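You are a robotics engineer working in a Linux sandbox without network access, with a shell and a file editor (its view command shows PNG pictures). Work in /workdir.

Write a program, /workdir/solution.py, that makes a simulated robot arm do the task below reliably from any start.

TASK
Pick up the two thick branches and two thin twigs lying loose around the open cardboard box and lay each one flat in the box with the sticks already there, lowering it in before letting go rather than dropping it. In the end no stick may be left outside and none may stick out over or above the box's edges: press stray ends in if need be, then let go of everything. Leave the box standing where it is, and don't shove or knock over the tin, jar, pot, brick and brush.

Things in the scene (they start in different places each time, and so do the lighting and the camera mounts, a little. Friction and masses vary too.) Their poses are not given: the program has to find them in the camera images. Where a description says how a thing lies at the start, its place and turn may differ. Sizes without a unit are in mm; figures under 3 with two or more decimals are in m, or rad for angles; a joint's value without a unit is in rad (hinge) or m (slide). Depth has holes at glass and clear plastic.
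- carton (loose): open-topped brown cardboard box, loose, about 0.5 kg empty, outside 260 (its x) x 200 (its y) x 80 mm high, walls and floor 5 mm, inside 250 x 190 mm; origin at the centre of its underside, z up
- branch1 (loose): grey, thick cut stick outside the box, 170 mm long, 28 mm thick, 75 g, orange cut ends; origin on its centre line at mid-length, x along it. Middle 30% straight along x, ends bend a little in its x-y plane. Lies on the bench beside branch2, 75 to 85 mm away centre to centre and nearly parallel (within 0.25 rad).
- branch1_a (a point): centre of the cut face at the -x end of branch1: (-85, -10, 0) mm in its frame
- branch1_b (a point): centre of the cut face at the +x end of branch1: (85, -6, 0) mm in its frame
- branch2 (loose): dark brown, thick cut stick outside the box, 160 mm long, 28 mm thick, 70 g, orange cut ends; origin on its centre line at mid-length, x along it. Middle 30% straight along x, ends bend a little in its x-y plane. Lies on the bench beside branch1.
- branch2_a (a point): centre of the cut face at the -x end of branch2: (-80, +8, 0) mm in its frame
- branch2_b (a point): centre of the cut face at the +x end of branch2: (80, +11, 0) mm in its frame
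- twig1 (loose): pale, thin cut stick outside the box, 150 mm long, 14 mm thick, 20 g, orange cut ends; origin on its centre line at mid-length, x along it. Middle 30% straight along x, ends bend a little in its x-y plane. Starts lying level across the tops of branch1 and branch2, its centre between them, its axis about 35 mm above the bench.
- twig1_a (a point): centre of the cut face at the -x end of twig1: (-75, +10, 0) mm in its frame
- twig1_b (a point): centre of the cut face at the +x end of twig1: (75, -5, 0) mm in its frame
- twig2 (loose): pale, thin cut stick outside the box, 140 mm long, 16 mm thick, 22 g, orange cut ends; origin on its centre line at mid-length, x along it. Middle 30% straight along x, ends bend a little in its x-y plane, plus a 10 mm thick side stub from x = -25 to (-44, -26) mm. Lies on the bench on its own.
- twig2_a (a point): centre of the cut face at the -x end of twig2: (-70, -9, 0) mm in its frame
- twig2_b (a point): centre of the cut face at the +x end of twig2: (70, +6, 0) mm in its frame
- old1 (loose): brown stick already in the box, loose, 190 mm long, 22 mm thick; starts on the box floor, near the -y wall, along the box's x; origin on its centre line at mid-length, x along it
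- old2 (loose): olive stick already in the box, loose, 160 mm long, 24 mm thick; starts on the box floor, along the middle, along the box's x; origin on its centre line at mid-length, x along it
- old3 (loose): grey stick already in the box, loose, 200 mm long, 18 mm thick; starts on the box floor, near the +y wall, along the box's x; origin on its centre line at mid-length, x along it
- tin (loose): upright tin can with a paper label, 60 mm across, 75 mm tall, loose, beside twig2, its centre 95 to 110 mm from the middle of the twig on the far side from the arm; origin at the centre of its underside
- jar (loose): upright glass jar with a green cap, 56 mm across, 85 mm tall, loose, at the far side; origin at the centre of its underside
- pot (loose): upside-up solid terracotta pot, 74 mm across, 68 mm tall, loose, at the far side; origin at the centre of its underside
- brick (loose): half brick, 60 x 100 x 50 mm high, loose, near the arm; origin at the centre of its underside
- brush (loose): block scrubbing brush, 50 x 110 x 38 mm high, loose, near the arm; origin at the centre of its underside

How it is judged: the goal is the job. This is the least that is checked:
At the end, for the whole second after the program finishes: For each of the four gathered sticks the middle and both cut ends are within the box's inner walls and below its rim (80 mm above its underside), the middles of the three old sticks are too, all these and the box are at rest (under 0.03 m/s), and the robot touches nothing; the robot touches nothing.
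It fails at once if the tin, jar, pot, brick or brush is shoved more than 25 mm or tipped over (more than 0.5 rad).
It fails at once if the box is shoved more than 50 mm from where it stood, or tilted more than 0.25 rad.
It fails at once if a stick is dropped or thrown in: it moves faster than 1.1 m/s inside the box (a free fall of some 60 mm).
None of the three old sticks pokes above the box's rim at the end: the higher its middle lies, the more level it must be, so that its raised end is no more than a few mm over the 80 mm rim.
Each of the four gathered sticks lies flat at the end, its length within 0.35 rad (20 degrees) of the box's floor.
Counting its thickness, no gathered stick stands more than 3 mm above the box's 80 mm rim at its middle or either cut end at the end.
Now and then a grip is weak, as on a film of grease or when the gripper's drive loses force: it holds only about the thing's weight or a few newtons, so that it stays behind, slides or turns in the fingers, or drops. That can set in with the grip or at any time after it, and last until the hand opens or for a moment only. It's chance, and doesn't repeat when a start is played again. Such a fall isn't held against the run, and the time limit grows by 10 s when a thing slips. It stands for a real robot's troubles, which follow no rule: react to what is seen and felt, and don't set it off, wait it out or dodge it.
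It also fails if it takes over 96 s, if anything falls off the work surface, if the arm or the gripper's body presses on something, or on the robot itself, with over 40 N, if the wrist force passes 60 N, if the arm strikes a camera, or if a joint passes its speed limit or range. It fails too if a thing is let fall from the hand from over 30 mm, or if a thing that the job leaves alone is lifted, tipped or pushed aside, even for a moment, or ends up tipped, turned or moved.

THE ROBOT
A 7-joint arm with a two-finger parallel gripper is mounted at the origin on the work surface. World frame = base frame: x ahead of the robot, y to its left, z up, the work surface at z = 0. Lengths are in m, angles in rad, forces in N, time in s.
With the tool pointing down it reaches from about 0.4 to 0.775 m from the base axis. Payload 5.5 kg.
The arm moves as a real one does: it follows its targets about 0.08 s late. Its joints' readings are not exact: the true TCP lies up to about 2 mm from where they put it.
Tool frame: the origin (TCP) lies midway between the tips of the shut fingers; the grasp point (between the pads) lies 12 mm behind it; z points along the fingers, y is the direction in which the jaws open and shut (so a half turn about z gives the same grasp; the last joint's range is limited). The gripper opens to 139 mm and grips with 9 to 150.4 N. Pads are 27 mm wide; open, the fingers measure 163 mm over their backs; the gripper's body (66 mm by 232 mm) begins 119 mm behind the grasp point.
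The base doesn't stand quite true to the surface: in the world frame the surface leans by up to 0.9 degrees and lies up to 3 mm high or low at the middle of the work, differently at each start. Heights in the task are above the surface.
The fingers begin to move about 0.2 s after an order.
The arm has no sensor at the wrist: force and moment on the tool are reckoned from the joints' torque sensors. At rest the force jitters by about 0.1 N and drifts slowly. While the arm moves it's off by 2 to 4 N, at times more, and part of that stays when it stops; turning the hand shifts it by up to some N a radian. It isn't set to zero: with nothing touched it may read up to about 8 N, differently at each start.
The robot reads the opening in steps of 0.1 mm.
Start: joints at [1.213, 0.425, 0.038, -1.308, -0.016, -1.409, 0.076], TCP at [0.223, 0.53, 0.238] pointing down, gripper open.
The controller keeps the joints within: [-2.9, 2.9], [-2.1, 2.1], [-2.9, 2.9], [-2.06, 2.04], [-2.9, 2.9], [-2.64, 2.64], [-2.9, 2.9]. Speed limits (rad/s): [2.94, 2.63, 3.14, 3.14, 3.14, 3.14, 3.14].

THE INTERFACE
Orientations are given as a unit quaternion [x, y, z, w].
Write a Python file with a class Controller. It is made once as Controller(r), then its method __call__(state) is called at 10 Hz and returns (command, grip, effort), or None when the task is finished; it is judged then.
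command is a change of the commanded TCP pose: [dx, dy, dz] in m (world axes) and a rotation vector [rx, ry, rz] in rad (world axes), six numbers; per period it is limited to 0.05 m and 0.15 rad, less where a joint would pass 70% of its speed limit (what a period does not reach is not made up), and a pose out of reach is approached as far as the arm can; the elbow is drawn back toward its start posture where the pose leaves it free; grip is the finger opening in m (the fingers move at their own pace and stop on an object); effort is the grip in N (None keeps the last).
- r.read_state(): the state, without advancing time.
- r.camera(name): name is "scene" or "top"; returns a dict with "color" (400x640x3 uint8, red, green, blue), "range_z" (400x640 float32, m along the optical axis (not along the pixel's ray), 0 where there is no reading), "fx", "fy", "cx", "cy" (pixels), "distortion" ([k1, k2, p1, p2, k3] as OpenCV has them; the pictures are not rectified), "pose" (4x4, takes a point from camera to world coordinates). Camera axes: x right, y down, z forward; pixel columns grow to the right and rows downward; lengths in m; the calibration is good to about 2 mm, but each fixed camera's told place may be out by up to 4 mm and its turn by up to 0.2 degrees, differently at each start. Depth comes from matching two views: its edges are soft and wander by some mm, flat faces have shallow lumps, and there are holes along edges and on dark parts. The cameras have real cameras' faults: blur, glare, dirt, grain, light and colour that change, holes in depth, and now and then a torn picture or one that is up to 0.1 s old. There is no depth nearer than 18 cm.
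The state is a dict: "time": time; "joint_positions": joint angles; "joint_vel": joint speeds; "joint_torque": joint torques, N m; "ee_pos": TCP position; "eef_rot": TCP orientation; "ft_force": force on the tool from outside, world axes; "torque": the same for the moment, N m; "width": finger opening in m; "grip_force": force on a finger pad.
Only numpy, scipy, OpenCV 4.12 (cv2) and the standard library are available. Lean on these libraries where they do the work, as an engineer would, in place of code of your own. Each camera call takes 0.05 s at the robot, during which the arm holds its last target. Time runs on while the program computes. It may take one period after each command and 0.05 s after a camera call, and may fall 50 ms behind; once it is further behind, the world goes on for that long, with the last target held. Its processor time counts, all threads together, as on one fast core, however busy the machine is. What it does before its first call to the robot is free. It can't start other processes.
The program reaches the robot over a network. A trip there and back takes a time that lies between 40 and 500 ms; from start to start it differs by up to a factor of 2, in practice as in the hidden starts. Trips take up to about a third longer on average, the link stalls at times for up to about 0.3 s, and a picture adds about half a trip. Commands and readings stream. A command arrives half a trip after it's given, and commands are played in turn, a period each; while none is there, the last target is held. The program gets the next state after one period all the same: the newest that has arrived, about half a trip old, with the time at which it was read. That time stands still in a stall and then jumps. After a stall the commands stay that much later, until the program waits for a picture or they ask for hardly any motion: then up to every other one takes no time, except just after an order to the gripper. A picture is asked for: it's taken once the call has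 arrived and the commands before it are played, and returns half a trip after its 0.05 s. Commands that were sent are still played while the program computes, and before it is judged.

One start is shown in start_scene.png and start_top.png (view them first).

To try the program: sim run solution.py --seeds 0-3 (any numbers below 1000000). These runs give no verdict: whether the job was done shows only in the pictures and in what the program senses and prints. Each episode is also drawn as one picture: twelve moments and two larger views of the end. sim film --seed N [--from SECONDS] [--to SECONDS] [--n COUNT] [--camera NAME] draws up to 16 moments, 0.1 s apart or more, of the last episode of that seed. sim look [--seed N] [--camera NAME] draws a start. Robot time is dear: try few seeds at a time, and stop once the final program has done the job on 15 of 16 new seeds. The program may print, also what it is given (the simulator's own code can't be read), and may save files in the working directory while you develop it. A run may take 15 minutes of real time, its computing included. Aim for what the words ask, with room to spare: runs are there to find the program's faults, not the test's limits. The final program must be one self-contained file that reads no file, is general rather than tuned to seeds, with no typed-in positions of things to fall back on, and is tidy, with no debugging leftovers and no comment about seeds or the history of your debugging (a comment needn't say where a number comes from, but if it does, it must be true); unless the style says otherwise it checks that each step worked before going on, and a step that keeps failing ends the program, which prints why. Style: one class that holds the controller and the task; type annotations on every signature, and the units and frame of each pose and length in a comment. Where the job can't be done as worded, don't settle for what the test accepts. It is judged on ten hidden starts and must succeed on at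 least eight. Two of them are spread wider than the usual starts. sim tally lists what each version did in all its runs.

View /workdir/start_scene.png

View /workdir/start_top.png

```bash
cd /workdir; ls -la; sim --help; sim run --help; sim look --help; sim film --help; nproc; python3 -V
```

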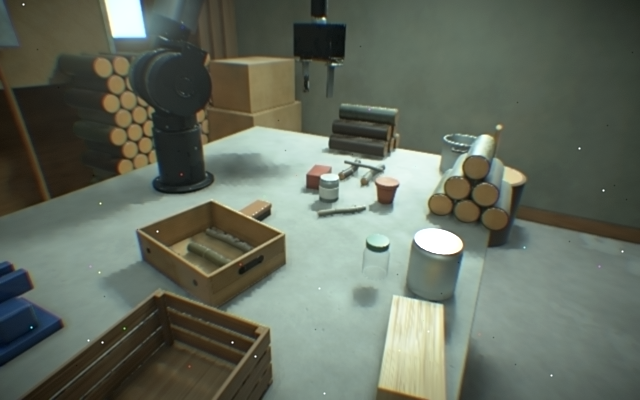

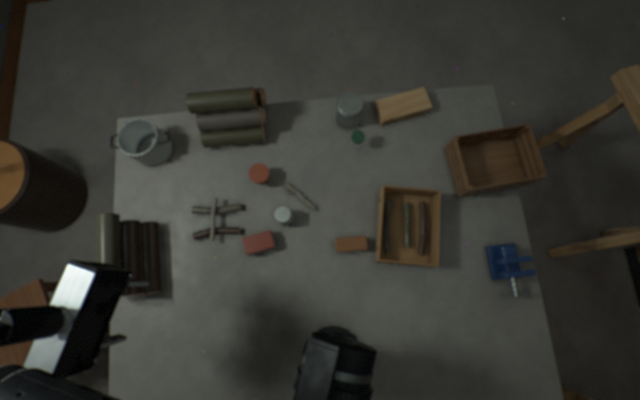

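```text
total 576
drwxr-xr-x  3 agent agent   4096 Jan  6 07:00 .
drwxr-xr-x 23 root  root    4096 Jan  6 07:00 ..
drwxr-xr-x  2 agent agent   4096 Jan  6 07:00 pics
-rw-r--r--  1 agent agent 292813 Jan  1  1970 start_scene.png
-rw-r--r--  1 agent agent 281949 Jan  1  1970 start_top.png
usage: sim [-h] {run,look,film,tally} ...

positional arguments:
  {run,look,film,tally}

options:
  -h, --help            show this help message and exit
usage: sim run [-h] [--seeds SEEDS] [--film] program

positional arguments:
  program

options:
  -h, --help     show this help message and exit
  --seeds SEEDS
  --film
usage: sim look [-h] [--seed SEED] [--camera CAMERA]

options:
  -h, --help       show this help message and exit
  --seed SEED
  --camera CAMERA
usage: sim film [-h] [--seed SEED] [--from START] [--to STOP] [--n N]
                [--camera CAMERA]

options:
  -h, --help       show this help message and exit
  --seed SEED
  --from START
  --to STOP
  --n N
  --camera CAMERA
4
Python 3.13.15
```

```bash
cd /workdir; mkdir -p data; cat > probe.py <<'E'
import numpy as np, pickle, time, os, glob
class Controller:
    def __init__(s, r):
        s.r=r; s.n=0
    def __call__(s, st):
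        print(st)
        out={'state':st,'top':[], 'scene':[]}
        for i in range(4):
            for c in ('top','scene'):
                out[c].append(s.r.camera(c)); print(c, s.r.read_state()['time'])
        n=len(glob.glob('/workdir/data/p*.pkl'))
        pickle.dump(out,open(f'/workdir/data/p{n}.pkl','wb'))
        for c in ('top','scene'): print({k:v for k,v in out[c][0].items() if k not in('color','range_z')})
        return None
E
time sim run probe.py --seeds 0; ls data pics; sim tally
```

```text
seed 0: ran (2.28 s)
  peaks (forces smoothed over 0.04 s; joint_speed as a share of its limit): {'wrist_N': 0.04, 'joint_speed': 0.0}
  printed:
    {'time': 0.0, 'joint_positions': array([ 1.21259682,  0.42539954,  0.03768035, -1.30898003, -0.01552971,
           -1.40881006,  0.07640776]), 'joint_vel': array([-0.00124179, -0.00037208, -0.0008824 ,  0.00027582,  0.00027367,
            0.0018571 ,  0.00059599]), 'joint_torque': array([  0.62879227, -65.15332536,  -3.00103854,  26.09243161,
            -1.51002864,  -1.18730571,  -0.1657109 ]), 'ee_pos': array([0.2225011 , 0.52977246, 0.23787023]), 'eef_rot': array([ 8.32871896e-01,  5.53465412e-01, -5.85264899e-04,  3.14905862e-04]), 'ft_force': array([ 2.21513262,  2.77647015, -4.55611228]), 'torque': array([ 0.33629665, -0.54968623, -0.17241385]), 'grip_force': 0.0, 'width': 0.138719}
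    top 0.0917
    scene 0.2167
    top 0.35
    scene 0.475
    top 0.5917
    scene 0.7167
    top 0.8417
    scene 0.9583
    {'fx': 334.0, 'fy': 334.0, 'cx': 330.64285714285717, 'cy': 208.07142857142858, 'distortion': array([-0.0295,  0.    ,  0.    ,  0.    ,  0.    ]), 'pose': array([[-0.02326528, -0.97561497,  0.21825251,  0.25977203],
           [-0.99967494,  0.02498009,  0.00510068, -0.04456695],
           [-0.01042827, -0.2180629 , -0.975879  ,  1.17000015],
           [ 0.        ,  0.        ,  0.        ,  1.        ]])}
    {'fx': 366.47777777777776, 'fy': 366.47777777777776, 'cx': 319.5, 'cy': 199.5, 'distortion': array([-0.05,  0.06,  0.  ,  0.  ,  0.  ]), 'pose': array([[ 0.88718025,  0.21166393, -0.41001169,  0.90912381],
           [ 0.46140153, -0.39837231,  0.79272198, -0.81677979],
           [ 0.00445334, -0.8924673 , -0.45109011,  0.49924421],
           [ 0.        ,  0.        ,  0.        ,  1.        ]])}
1 run
data:
p0.pkl

pics:
version 1, probe.py: 1 runs, on seeds 0; peak wrist force 0 N, highest fall 0 mm, largest shift of a thing to be left alone 0 mm
The program as it stands hasn't run.

real	0m6.049s
user	0m0.021s
sys	0m0.004s
```

```bash
cd /workdir; sed -i 's/^        print(st)//; s/; print(c, s.r.read_state.*$//; /for c in (.top.,.scene.): print/d' probe.py; for s in 1 2 3 4 5 6 7; do sim run probe.py --seeds $s | head -1; done; ls data
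cat > v.py <<'E'
import pickle,numpy as np,cv2,sys
def cloud(f):
    h,w=f['range_z'].shape
    K=np.array([[f['fx'],0,f['cx']],[0,f['fy'],f['cy']],[0,0,1]])
    uv=np.stack(np.meshgrid(np.arange(w),np.arange(h)),-1).reshape(-1,1,2).astype(np.float64)
    n=cv2.undistortPoints(uv,K,f['distortion']).reshape(h,w,2)
    p=np.dstack([n,np.ones((h,w))])*f['range_z'][...,None]
    return p@f['pose'][:3,:3].T+f['pose'][:3,3]
if __name__=='__main__':
    ims=[]
    for i in range(8):
        d=pickle.load(open(f'data/p{i}.pkl','rb'))
        ims.append(d['top'][0]['color'][...,::-1])
    cv2.imwrite('a.png',np.vstack([np.hstack(ims[i:i+2]) for i in range(0,8,2)]))
    ims=[]
    for i in range(8):
        d=pickle.load(open(f'data/p{i}.pkl','rb'))
        ims.append(d['scene'][0]['color'][...,::-1])
    cv2.imwrite('b.png',np.vstack([np.hstack(ims[i:i+2]) for i in range(0,8,2)]))
E
python3 v.py; python3 -c "import matplotlib"
```

View /workdir/a.png

View /workdir/b.png

```text
seed 1: ran (2.32 s)
seed 2: ran (2.28 s)
seed 3: ran (2.44 s)
seed 4: ran (2.77 s)
seed 5: ran (2.53 s)
seed 6: ran (2.62 s)
seed 7: ran (2.32 s)
p0.pkl
p1.pkl
p2.pkl
p3.pkl
p4.pkl
p5.pkl
p6.pkl
p7.pkl
Traceback (most recent call last):
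  File "<string>", line 1, in <module>
    import matplotlib
ModuleNotFoundError: No module named 'matplotlib'
```

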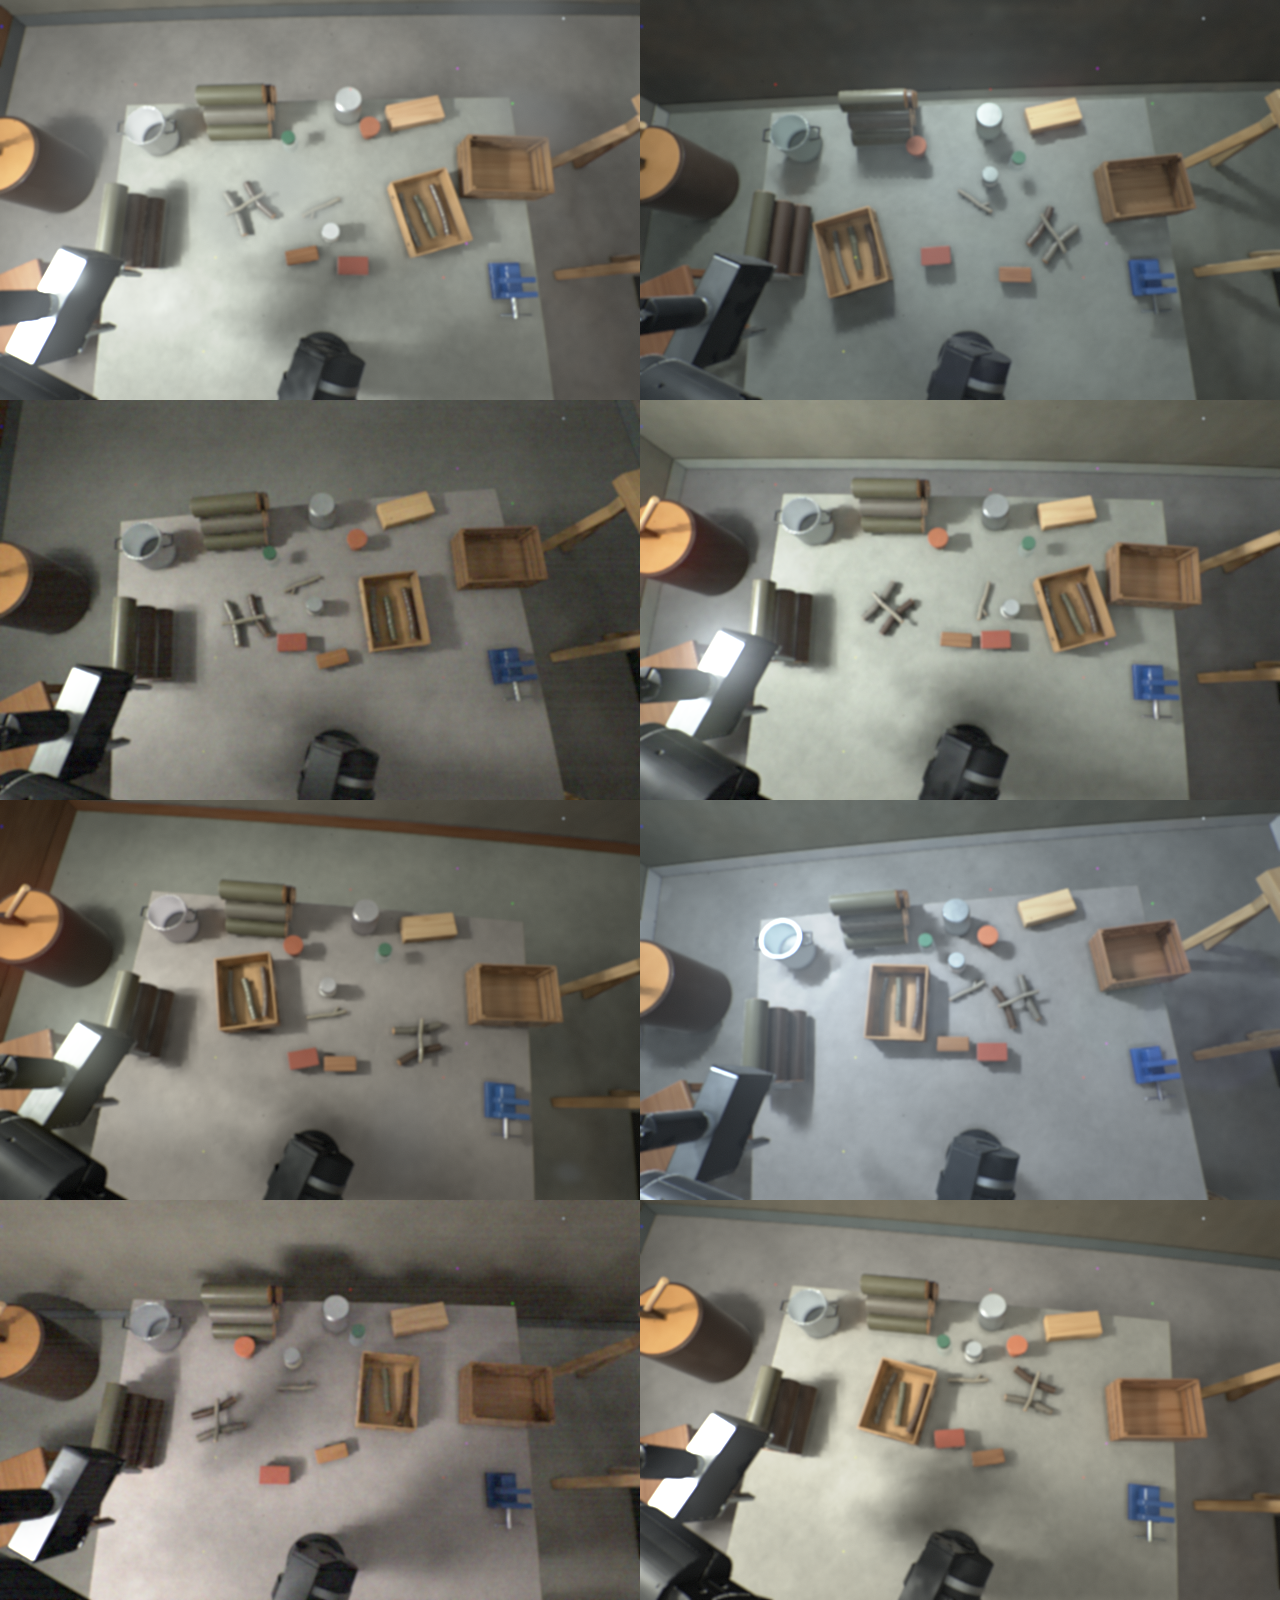

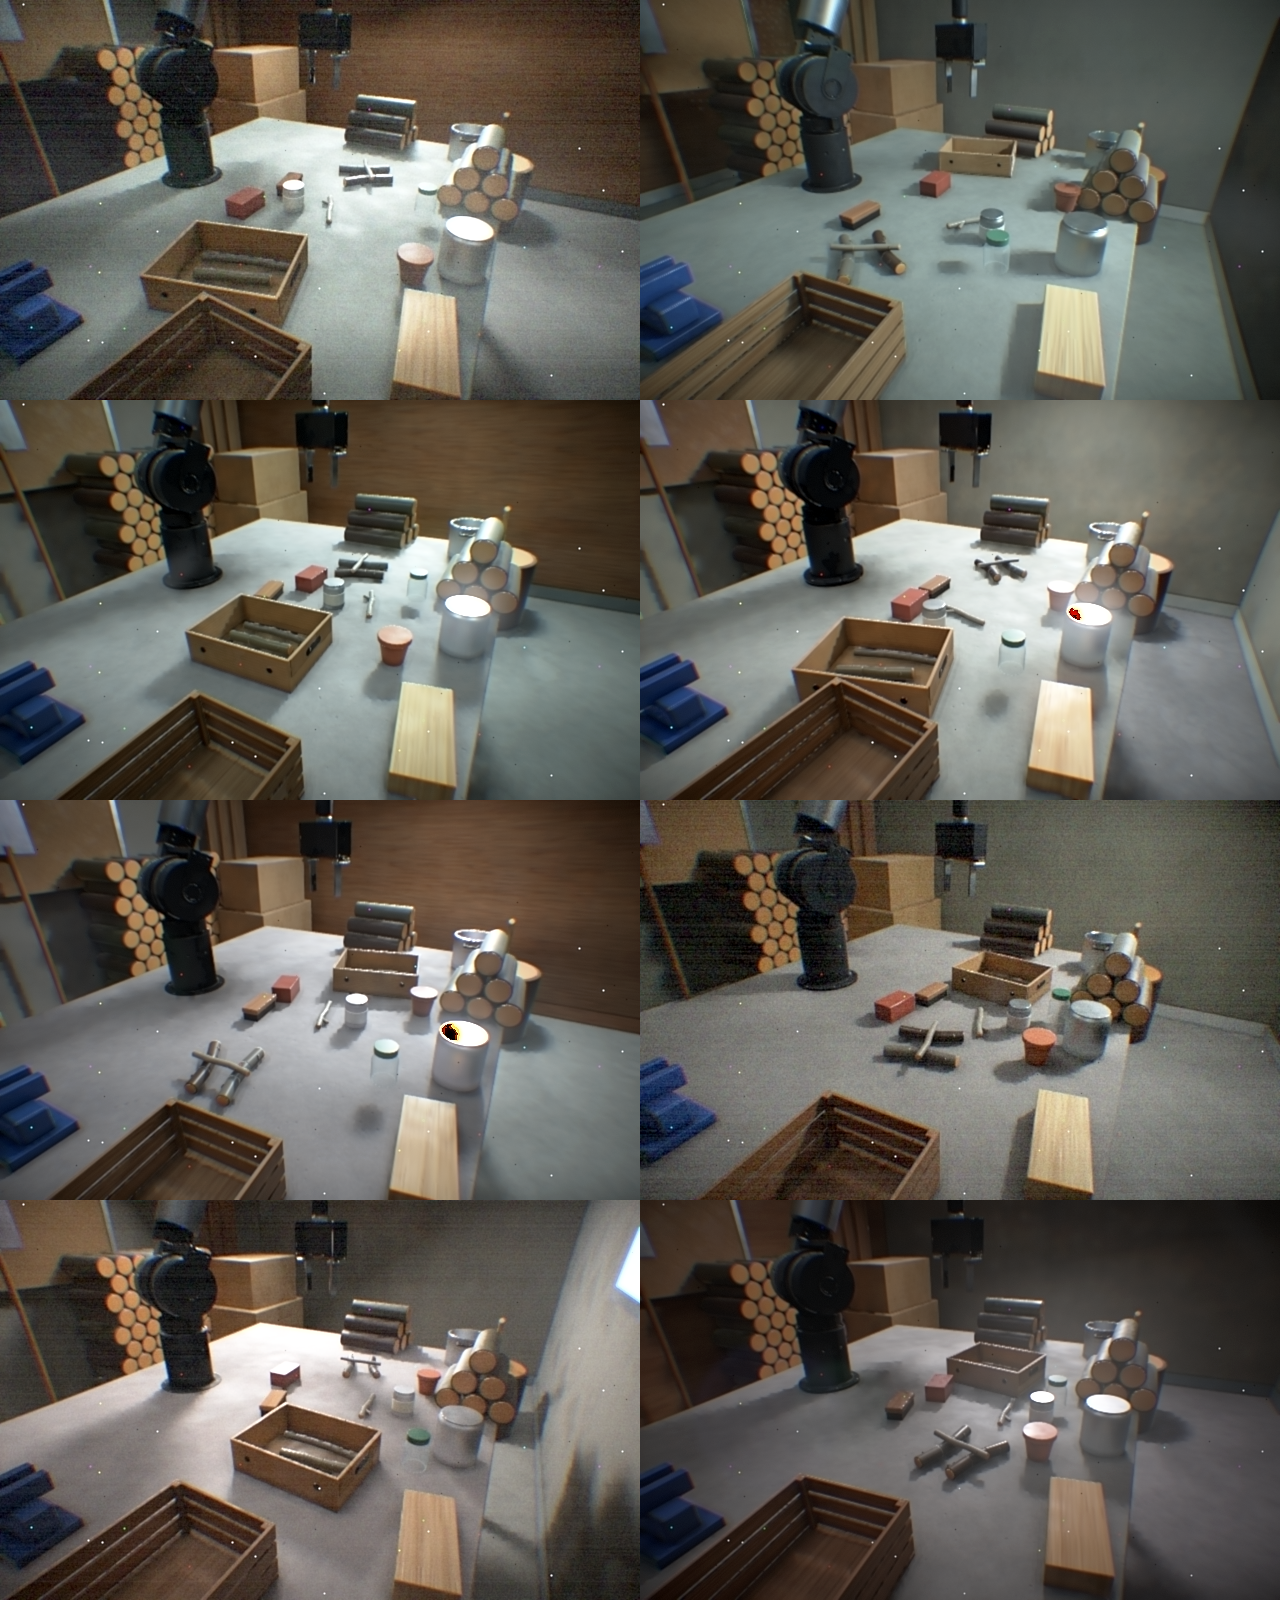

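```bash
cd /workdir; cat > v2.py <<'E'
from v import *
import warnings; warnings.simplefilter('ignore')
rows=[]
for i in range(4):
    d=pickle.load(open(f'data/p{i}.pkl','rb'))
    row=[]
    for fr in (d['top'][:1],d['top']):
        f=dict(fr[0]); z=np.stack([g['range_z'] for g in fr]); z[z==0]=np.nan; f['range_z']=np.nanmedian(z,0)
        P=cloud(f)
        h=P[...,2]
        im=cv2.applyColorMap(np.clip((np.nan_to_num(h)+.01)/.1*255,0,255).astype(np.uint8),cv2.COLORMAP_TURBO); im[np.isnan(h)]=0
        row.append(cv2.resize(im[110:310,160:490],None,fx=2.7,fy=2.7,interpolation=cv2.INTER_NEAREST))
    rows.append(np.hstack(row))
cv2.imwrite('a.png',np.vstack(rows))
rows=[]
for i in range(4):
    d=pickle.load(open(f'data/p{i}.pkl','rb'))
    fr=d['scene']
    f=dict(fr[0]); z=np.stack([g['range_z'] for g in fr]); z[z==0]=np.nan; f['range_z']=np.nanmedian(z,0)
    h=cloud(f)[...,2]
    im=cv2.applyColorMap(np.clip((np.nan_to_num(h)+.01)/.1*255,0,255).astype(np.uint8),cv2.COLORMAP_TURBO); im[np.isnan(h)]=0
    rows.append(cv2.resize(im[100:330,120:500],None,fx=2.4,fy=2.4,interpolation=cv2.INTER_NEAREST))
cv2.imwrite('b.png',np.vstack([np.hstack(rows[:2]),np.hstack(rows[2:])]))
E
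python3 v2.py
```

View /workdir/a.png

View /workdir/b.png

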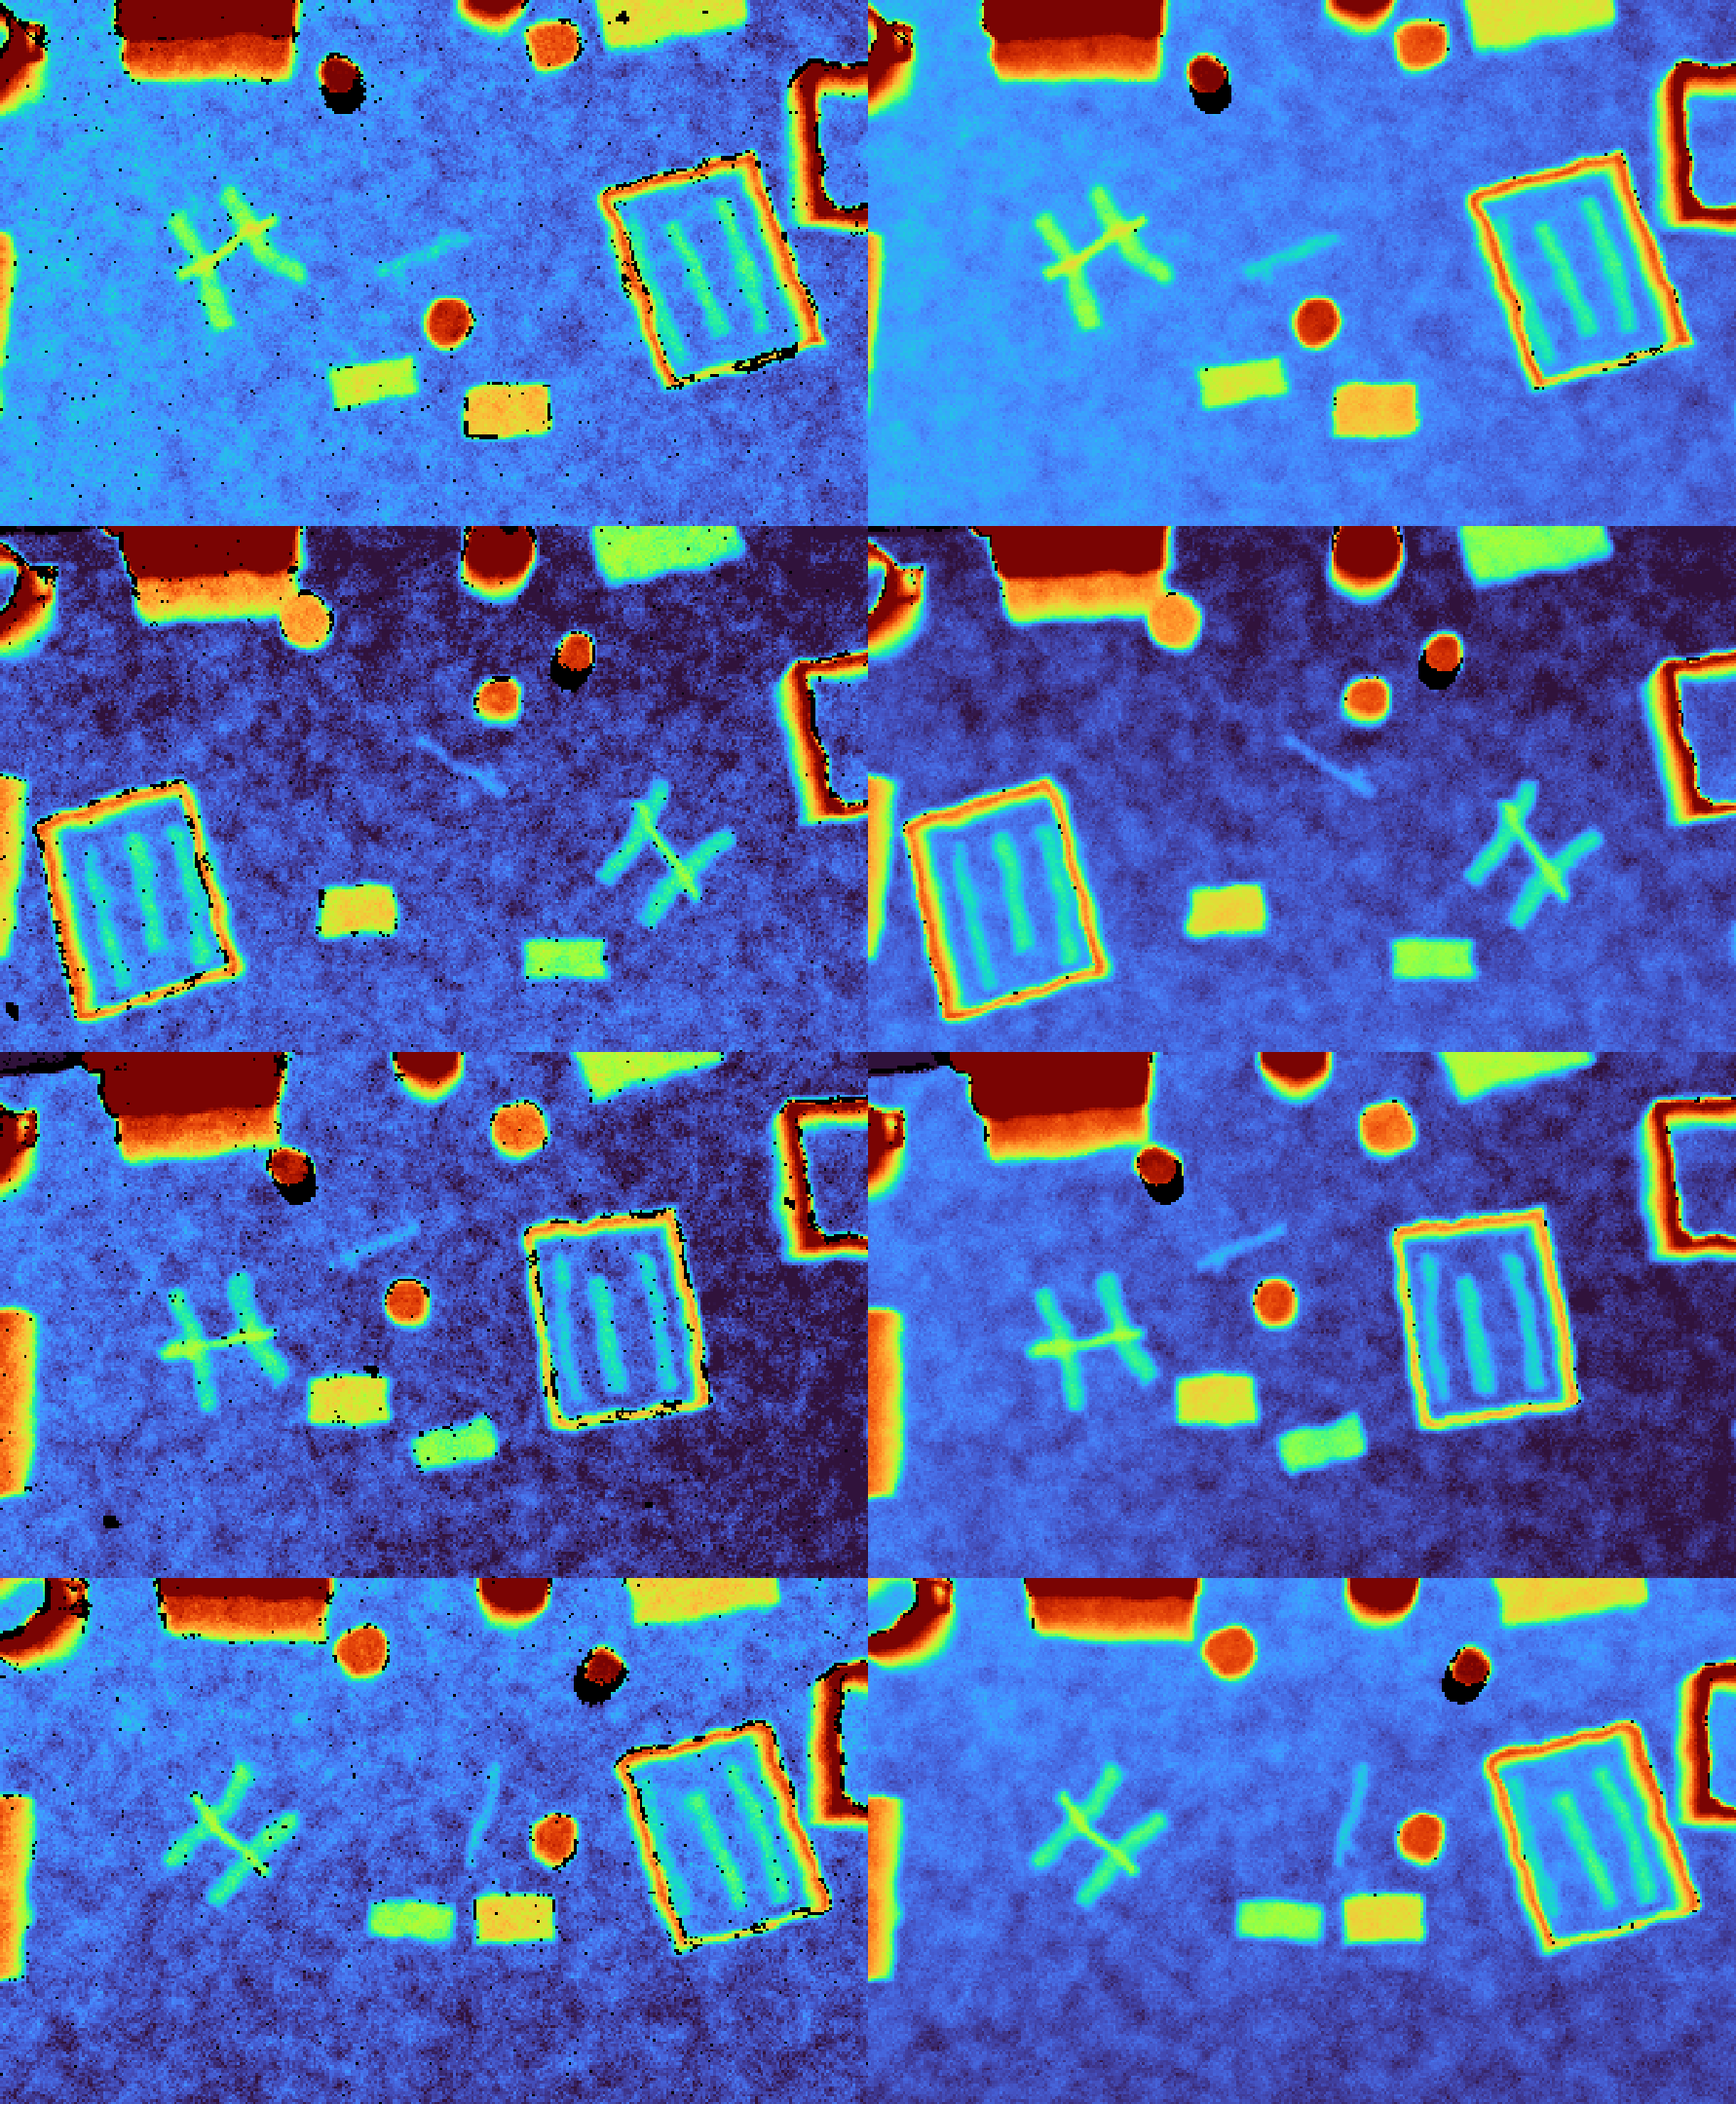

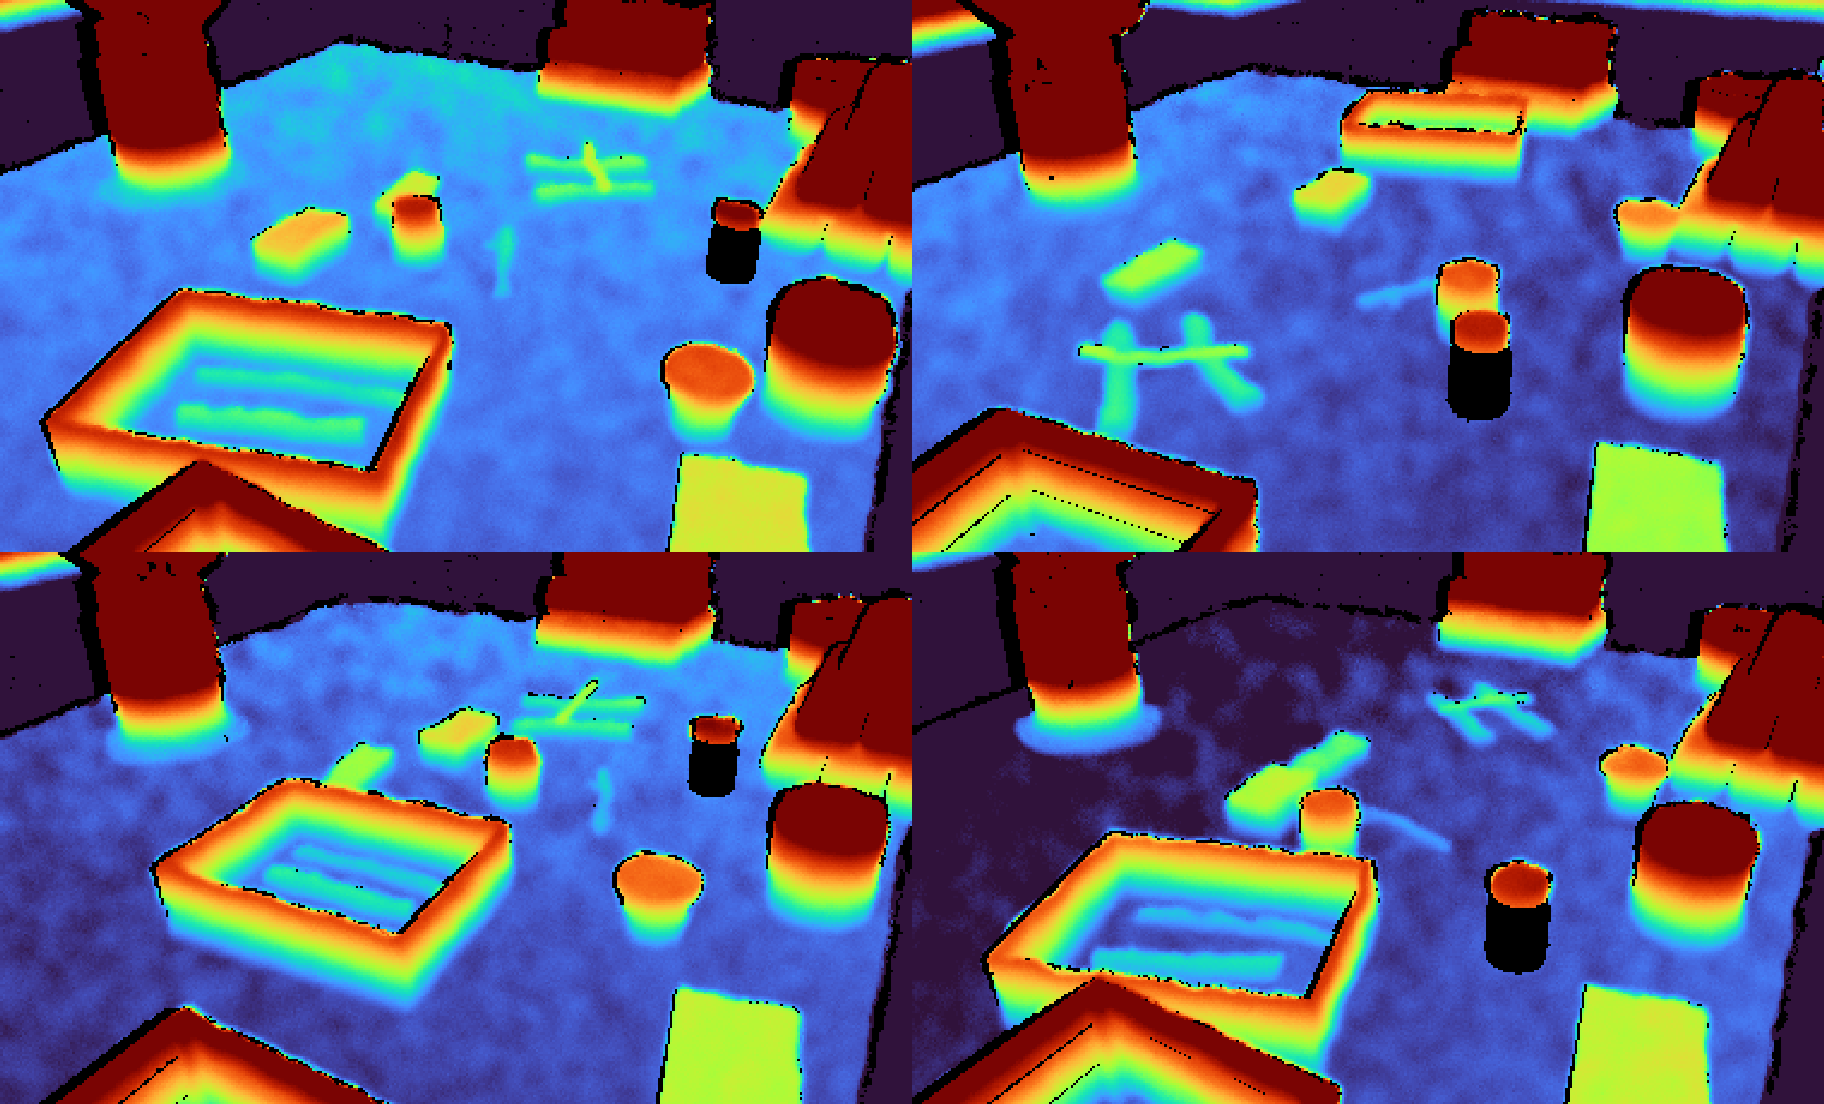

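```bash
cd /workdir; cat > probe2.py <<'E'
import numpy as np, pickle
from scipy.spatial.transform import Rotation as R
class Controller:
    def __init__(s, r):
        s.r=r; s.g=s.run(); s.log=[]; s.pics={}; s.w=0.139; s.tag=''
    def __call__(s, st):
        s.st=st
        c=next(s.g,None)
        if c is None:
            pickle.dump((s.log,s.pics),open('/workdir/data/m.pkl','wb')); return None
        s.p=s.p+c[:3]; s.log.append((s.tag,st,s.p.copy(),s.w))
        return c,s.w,30
    def arc(s,a1,r1,z1,T):
        a0=np.arctan2(s.p[1],s.p[0]); r0=np.hypot(*s.p[:2]); z0=s.p[2]; n=int(T*10); ap=a0
        for i in range(1,n+1):
            u=.5-.5*np.cos(np.pi*i/n); a=a0+(a1-a0)*u; r=r0+(r1-r0)*u
            q=np.array([r*np.cos(a),r*np.sin(a),z0+(z1-z0)*u])
            yield np.r_[q-s.p,0,0,a-ap]; ap=a
    def wait(s,n):
        for i in range(n): yield np.zeros(6)
    def pic(s,k): s.pics[k]=(s.r.camera('top'),s.r.camera('scene'),s.r.read_state())
    def run(s):
        s.p=s.st['ee_pos'].copy()
        s.tag='arc'; s.w=0.05
        yield from s.arc(0.55,0.58,0.16,1.5); yield from s.wait(5); s.pic('a')
        yield from s.arc(-0.55,0.58,0.16,2.2); yield from s.wait(5); s.pic('b')
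        yield from s.arc(-1.25,0.5,0.24,1.5); yield from s.wait(5); s.pic('c')
        yield from s.arc(-0.9,0.45,0.16,1.2)
        s.tag='down'; yield from s.arc(-0.9,0.45,0.025,1.0); yield from s.wait(3)
        s.tag='touch'; f0=None
        for i in range(40):
            yield np.array([0,0,-0.0015,0,0,0])
            if i==3: f0=s.st['ft_force'][2]
            if f0 is not None and s.st['ft_force'][2]-f0>5: break
        s.tag='hold'; yield from s.wait(6); s.pic('d')
        s.tag='up'
        for i in range(6): yield np.array([0,0,0.0015,0,0,0])
        s.tag='close'; s.w=0; yield from s.wait(10)
        s.tag='open'; s.w=0.05; yield from s.wait(8)
E
sim run probe2.py --seeds 2; cat > l.py <<'E'
import pickle,numpy as np,cv2
np.set_printoptions(precision=1,suppress=True,linewidth=200)
log,pics=pickle.load(open('data/m.pkl','rb'))
for t,s,p,w in log: print(t,'%.2f'%s['time'],p*1e3,(s['ee_pos']-p)*1e3,s['ft_force'],'%.1f %.1f'%(s['width']*1e3,s['grip_force']),'%.2f'%s['joint_positions'][6])
cv2.imwrite('a.png',np.vstack([np.hstack([v[0]['color'],v[1]['color']]) for v in pics.values()])[...,::-1])
E
python3 l.py
```

View /workdir/a.png

```text
seed 2: stopped at 12.12 s: the force at the wrist passed 60 N (12.12 s)
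  peaks (forces smoothed over 0.04 s; joint_speed as a share of its limit): {'wrist_N': 60.37, 'joint_speed': 0.24}
seed 2 drawn, picture: /workdir/pics/film_9_2.png
1 run
Traceback (most recent call last):
  File "/workdir/l.py", line 3, in <module>
    log,pics=pickle.load(open('data/m.pkl','rb'))
                         ~~~~^^^^^^^^^^^^^^^^^^^
FileNotFoundError: [Errno 2] No such file or directory: 'data/m.pkl'
```

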